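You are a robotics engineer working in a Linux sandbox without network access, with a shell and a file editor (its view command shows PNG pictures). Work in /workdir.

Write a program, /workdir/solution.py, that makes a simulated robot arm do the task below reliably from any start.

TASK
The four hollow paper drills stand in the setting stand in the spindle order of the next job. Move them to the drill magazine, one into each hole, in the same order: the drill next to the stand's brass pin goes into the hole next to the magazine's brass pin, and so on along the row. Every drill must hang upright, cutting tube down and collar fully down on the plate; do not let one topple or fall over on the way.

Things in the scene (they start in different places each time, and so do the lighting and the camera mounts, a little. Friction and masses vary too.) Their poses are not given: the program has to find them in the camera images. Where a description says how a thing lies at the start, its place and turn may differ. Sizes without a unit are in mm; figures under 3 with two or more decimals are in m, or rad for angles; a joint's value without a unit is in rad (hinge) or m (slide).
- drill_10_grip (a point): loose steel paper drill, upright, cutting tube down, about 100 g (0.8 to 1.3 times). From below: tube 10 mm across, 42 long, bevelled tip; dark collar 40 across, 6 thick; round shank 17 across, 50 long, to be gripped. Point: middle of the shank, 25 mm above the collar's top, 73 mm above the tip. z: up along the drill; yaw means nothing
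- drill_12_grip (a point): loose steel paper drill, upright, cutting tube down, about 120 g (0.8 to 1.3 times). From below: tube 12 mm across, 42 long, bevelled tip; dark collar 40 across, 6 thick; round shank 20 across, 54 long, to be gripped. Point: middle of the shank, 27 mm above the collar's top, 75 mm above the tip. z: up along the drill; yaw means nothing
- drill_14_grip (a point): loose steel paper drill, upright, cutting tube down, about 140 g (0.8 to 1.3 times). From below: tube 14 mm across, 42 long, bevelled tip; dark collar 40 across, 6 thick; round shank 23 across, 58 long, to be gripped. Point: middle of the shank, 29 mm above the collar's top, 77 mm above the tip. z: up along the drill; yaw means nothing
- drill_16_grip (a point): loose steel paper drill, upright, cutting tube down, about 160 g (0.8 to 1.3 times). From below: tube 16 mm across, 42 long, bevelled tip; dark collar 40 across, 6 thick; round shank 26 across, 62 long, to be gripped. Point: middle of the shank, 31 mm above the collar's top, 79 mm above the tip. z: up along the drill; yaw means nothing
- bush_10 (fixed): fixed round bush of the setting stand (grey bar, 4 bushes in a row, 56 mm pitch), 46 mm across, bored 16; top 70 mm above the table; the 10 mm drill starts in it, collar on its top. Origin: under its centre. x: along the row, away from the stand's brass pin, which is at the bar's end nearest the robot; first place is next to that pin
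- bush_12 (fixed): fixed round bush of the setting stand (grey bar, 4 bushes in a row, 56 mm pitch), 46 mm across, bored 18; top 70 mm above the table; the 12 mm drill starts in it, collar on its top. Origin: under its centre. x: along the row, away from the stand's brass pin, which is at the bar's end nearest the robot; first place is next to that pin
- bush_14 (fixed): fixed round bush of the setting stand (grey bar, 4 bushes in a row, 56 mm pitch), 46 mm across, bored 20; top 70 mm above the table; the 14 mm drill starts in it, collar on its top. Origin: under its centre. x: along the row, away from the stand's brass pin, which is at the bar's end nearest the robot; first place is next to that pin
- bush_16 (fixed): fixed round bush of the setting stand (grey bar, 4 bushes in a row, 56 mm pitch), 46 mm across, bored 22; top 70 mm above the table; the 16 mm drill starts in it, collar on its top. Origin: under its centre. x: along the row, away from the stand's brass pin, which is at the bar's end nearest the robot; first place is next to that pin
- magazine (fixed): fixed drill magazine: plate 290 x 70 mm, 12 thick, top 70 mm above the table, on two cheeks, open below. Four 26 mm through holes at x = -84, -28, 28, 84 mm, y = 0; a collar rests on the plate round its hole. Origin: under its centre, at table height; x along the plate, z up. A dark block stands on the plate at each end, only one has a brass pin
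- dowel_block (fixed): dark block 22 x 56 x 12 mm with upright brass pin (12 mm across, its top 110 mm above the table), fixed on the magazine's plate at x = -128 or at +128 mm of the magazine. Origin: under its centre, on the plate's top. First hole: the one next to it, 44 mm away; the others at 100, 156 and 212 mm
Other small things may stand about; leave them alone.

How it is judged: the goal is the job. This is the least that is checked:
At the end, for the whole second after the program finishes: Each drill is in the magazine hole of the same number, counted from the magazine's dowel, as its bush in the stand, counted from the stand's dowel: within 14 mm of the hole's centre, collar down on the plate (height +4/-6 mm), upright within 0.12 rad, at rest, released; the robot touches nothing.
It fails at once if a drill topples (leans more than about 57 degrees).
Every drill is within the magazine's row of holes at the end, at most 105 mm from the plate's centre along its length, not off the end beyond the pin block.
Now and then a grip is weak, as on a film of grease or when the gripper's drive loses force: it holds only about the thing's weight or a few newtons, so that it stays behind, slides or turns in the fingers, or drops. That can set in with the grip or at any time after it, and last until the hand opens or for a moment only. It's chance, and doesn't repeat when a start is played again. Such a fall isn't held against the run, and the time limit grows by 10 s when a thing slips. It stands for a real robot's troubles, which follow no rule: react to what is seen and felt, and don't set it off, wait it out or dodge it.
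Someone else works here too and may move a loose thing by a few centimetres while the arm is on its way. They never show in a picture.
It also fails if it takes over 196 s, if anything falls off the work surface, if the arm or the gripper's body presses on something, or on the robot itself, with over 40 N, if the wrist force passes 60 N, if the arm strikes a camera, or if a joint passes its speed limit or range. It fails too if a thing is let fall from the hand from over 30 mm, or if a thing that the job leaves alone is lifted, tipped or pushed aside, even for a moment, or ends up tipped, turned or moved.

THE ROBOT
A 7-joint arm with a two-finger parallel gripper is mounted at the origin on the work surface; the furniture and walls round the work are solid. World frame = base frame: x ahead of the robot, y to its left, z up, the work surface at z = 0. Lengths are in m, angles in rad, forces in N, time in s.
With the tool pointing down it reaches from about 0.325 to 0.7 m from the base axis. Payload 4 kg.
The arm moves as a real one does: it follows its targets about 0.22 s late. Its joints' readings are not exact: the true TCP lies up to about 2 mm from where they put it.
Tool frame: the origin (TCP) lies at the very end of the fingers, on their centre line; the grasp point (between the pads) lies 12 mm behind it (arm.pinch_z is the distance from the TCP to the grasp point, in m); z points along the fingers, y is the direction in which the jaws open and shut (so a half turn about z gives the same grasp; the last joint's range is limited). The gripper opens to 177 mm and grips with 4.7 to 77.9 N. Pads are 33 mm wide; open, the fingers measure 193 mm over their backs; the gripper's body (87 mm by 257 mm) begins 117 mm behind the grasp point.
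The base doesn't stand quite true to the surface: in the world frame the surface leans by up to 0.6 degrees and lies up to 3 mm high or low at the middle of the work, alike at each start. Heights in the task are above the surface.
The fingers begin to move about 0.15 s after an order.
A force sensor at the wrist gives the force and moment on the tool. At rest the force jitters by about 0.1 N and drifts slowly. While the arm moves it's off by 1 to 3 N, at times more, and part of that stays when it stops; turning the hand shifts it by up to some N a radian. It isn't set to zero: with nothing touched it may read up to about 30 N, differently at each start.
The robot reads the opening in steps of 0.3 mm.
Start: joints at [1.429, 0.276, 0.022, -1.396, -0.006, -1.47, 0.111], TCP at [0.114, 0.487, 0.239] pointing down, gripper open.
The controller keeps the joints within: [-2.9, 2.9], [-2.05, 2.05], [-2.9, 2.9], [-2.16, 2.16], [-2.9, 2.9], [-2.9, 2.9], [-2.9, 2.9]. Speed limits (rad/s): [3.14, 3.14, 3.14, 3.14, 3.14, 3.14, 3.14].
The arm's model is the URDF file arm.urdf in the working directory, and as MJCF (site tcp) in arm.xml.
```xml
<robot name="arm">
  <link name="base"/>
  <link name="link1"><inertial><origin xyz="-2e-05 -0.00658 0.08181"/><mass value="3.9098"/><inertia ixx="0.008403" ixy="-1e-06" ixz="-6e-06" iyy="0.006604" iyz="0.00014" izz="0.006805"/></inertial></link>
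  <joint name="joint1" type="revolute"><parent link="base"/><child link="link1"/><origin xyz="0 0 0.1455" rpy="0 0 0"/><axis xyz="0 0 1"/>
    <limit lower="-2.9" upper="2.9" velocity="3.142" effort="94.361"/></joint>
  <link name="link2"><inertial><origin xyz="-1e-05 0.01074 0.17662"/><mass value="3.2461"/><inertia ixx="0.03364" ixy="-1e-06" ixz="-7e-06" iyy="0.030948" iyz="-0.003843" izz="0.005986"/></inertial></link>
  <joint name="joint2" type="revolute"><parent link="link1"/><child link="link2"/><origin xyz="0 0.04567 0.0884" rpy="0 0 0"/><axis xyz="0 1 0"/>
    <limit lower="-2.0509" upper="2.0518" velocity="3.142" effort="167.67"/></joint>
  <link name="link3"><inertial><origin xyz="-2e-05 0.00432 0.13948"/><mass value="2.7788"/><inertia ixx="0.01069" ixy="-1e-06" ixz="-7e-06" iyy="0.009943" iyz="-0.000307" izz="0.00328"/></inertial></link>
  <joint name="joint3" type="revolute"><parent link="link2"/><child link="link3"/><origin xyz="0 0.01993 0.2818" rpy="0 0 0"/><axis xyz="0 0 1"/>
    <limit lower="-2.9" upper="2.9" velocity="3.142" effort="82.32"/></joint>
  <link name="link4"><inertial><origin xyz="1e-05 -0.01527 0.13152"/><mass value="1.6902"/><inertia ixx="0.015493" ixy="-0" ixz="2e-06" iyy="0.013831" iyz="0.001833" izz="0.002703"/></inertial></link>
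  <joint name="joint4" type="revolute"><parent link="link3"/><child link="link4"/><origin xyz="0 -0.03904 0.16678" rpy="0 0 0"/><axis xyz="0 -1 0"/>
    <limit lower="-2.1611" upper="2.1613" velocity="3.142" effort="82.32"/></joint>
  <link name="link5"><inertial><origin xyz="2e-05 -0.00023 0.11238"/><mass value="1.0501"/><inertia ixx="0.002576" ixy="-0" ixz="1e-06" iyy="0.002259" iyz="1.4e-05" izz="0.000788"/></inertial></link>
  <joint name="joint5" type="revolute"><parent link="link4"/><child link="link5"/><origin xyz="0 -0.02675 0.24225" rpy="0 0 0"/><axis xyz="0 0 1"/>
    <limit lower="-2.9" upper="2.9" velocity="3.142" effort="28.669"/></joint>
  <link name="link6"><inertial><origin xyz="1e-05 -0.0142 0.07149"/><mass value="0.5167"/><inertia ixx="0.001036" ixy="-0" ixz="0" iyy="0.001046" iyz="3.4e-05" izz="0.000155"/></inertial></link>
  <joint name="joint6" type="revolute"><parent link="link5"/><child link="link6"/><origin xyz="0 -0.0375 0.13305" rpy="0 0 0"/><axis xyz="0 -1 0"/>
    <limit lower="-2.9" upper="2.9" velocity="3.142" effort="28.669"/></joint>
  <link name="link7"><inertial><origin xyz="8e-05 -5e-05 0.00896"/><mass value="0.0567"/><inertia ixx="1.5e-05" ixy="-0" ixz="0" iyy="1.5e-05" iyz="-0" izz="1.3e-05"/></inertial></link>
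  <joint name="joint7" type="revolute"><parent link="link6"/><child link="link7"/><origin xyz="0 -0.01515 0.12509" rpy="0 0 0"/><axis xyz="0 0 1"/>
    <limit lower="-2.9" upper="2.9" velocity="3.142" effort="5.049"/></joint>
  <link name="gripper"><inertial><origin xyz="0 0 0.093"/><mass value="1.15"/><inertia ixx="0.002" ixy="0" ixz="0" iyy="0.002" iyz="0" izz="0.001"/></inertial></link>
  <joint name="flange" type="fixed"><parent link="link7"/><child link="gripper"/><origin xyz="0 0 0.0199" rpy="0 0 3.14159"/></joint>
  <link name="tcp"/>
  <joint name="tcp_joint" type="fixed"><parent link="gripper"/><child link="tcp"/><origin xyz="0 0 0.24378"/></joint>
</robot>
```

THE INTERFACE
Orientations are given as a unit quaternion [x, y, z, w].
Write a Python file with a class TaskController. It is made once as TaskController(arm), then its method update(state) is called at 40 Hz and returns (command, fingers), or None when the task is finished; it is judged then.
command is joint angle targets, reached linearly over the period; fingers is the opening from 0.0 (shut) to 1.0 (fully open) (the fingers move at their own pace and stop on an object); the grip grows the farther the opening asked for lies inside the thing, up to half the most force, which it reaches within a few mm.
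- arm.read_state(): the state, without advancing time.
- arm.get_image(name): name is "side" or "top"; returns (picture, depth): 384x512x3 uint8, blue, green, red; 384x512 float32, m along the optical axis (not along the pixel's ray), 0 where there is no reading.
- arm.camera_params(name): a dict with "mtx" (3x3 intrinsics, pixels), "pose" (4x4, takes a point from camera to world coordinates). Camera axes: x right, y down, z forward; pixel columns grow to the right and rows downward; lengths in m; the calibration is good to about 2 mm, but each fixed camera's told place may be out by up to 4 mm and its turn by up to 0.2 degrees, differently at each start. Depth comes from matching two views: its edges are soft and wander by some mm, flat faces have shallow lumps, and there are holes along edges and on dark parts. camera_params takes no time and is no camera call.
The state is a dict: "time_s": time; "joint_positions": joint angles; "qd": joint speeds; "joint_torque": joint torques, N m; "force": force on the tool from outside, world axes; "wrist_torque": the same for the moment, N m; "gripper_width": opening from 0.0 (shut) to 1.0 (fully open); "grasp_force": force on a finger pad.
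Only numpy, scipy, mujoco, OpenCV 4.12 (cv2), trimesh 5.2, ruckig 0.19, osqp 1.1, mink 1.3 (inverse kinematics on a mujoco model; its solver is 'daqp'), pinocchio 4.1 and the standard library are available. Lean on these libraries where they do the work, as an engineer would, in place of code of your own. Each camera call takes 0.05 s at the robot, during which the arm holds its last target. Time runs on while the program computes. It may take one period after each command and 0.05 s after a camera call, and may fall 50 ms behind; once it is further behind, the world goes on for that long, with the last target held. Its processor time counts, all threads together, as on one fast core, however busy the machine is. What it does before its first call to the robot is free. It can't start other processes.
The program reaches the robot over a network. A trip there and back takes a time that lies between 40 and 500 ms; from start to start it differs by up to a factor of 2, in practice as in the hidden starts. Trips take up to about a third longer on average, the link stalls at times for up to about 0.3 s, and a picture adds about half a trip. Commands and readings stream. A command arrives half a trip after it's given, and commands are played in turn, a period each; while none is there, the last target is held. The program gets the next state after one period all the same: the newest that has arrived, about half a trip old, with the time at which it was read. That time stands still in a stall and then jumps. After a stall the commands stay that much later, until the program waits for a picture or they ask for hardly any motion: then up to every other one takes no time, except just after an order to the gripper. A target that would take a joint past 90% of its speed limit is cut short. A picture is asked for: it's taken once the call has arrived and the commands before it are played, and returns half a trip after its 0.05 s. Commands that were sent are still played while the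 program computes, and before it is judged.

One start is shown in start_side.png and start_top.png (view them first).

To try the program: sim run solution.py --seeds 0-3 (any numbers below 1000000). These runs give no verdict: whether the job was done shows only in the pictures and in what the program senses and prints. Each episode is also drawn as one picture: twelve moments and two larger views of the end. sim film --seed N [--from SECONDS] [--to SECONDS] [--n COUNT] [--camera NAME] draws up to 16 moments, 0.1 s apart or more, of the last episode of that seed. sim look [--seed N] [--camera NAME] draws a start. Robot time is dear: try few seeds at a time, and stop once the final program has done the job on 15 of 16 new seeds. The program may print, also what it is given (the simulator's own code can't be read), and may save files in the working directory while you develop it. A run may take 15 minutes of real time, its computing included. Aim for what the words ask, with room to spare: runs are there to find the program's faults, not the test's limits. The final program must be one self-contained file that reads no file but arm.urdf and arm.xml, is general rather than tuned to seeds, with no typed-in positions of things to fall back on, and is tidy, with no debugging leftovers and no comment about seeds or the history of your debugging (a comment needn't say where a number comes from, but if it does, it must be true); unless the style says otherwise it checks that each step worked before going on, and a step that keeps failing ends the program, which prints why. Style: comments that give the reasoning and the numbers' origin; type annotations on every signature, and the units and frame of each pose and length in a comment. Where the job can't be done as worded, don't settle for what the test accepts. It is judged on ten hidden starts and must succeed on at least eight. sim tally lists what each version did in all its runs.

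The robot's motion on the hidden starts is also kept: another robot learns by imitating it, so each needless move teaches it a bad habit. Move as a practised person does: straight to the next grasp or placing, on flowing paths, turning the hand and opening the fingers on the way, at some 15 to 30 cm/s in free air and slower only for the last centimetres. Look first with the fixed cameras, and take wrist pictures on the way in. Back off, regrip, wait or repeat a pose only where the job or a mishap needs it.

View /workdir/start_side.png

View /workdir/start_top.png

```bash
cd /workdir; ls -la; cat arm.xml; sim --help; sim run --help; sim look --help; sim film --help; nproc; python --version
```

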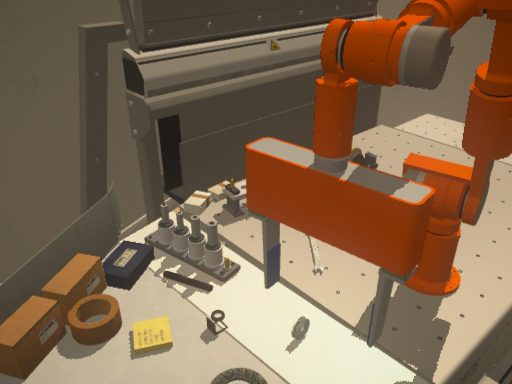

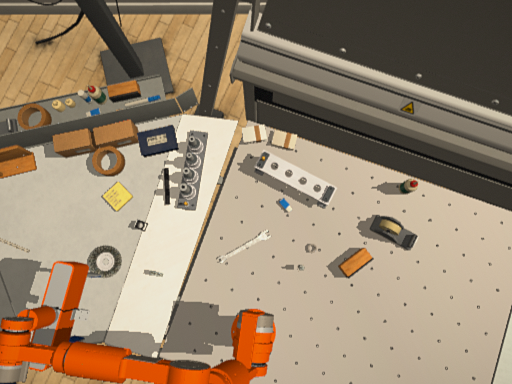

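```text
total 540
drwxr-xr-x  3 agent agent   4096 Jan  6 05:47 .
drwxr-xr-x 23 root  root    4096 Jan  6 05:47 ..
-rw-r--r--  1 agent agent   3474 Jan  1  1970 arm.urdf
-rw-r--r--  1 agent agent   2416 Jan  1  1970 arm.xml
drwxr-xr-x  2 agent agent   4096 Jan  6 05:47 pics
-rw-r--r--  1 agent agent 246372 Jan  1  1970 start_side.png
-rw-r--r--  1 agent agent 281422 Jan  1  1970 start_top.png
<mujoco model="arm">
  <compiler angle="radian" eulerseq="XYZ"/>
  <worldbody>
    <body name="link1" pos="0 0 0.1455" euler="0 0 0">
      <joint name="joint1" axis="0 0 1" range="-2.9 2.9" armature="0.491"/>
      <inertial pos="-2e-05 -0.00658 0.08181" mass="3.9098" fullinertia="0.008403 0.006604 0.006805 -1e-06 -6e-06 0.00014"/>
      <body name="link2" pos="0 0.04567 0.0884" euler="0 0 0">
        <joint name="joint2" axis="0 1 0" range="-2.0509 2.0518" armature="0.899"/>
        <inertial pos="-1e-05 0.01074 0.17662" mass="3.2461" fullinertia="0.03364 0.030948 0.005986 -1e-06 -7e-06 -0.003843"/>
        <body name="link3" pos="0 0.01993 0.2818" euler="0 0 0">
          <joint name="joint3" axis="0 0 1" range="-2.9 2.9" armature="0.234"/>
          <inertial pos="-2e-05 0.00432 0.13948" mass="2.7788" fullinertia="0.01069 0.009943 0.00328 -1e-06 -7e-06 -0.000307"/>
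          <body name="link4" pos="0 -0.03904 0.16678" euler="0 0 0">
            <joint name="joint4" axis="0 -1 0" range="-2.1611 2.1613" armature="0.274"/>
            <inertial pos="1e-05 -0.01527 0.13152" mass="1.6902" fullinertia="0.015493 0.013831 0.002703 -0 2e-06 0.001833"/>
            <body name="link5" pos="0 -0.02675 0.24225" euler="0 0 0">
              <joint name="joint5" axis="0 0 1" range="-2.9 2.9" armature="0.0426"/>
              <inertial pos="2e-05 -0.00023 0.11238" mass="1.0501" fullinertia="0.002576 0.002259 0.000788 -0 1e-06 1.4e-05"/>
              <body name="link6" pos="0 -0.0375 0.13305" euler="0 0 0">
                <joint name="joint6" axis="0 -1 0" range="-2.9 2.9" armature="0.0416"/>
                <inertial pos="1e-05 -0.0142 0.07149" mass="0.5167" fullinertia="0.001036 0.001046 0.000155 -0 0 3.4e-05"/>
                <body name="link7" pos="0 -0.01515 0.12509" euler="0 0 0">
                  <joint name="joint7" axis="0 0 1" range="-2.9 2.9" armature="0.0058"/>
                  <inertial pos="8e-05 -5e-05 0.00896" mass="0.0567" fullinertia="1.5e-05 1.5e-05 1.3e-05 -0 0 -0"/>
                  <body name="gripper" pos="0 0 0.0199" euler="0 0 3.14159">
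                    <inertial pos="0 0 0.093" mass="1.15" diaginertia="0.002 0.002 0.001"/>
                    <site name="tcp" pos="0 0 0.24378"/>
                  </body>
                </body>
              </body>
            </body>
          </body>
        </body>
      </body>
    </body>
  </worldbody>
</mujoco>usage: sim [-h] {run,look,film,tally} ...

positional arguments:
  {run,look,film,tally}

options:
  -h, --help            show this help message and exit
usage: sim run [-h] [--seeds SEEDS] [--film] program

positional arguments:
  program

options:
  -h, --help     show this help message and exit
  --seeds SEEDS
  --film
usage: sim look [-h] [--seed SEED] [--camera CAMERA]

options:
  -h, --help       show this help message and exit
  --seed SEED
  --camera CAMERA
usage: sim film [-h] [--seed SEED] [--from START] [--to STOP] [--n N]
                [--camera CAMERA]

options:
  -h, --help       show this help message and exit
  --seed SEED
  --from START
  --to STOP
  --n N
  --camera CAMERA
4
Python 3.13.15
```

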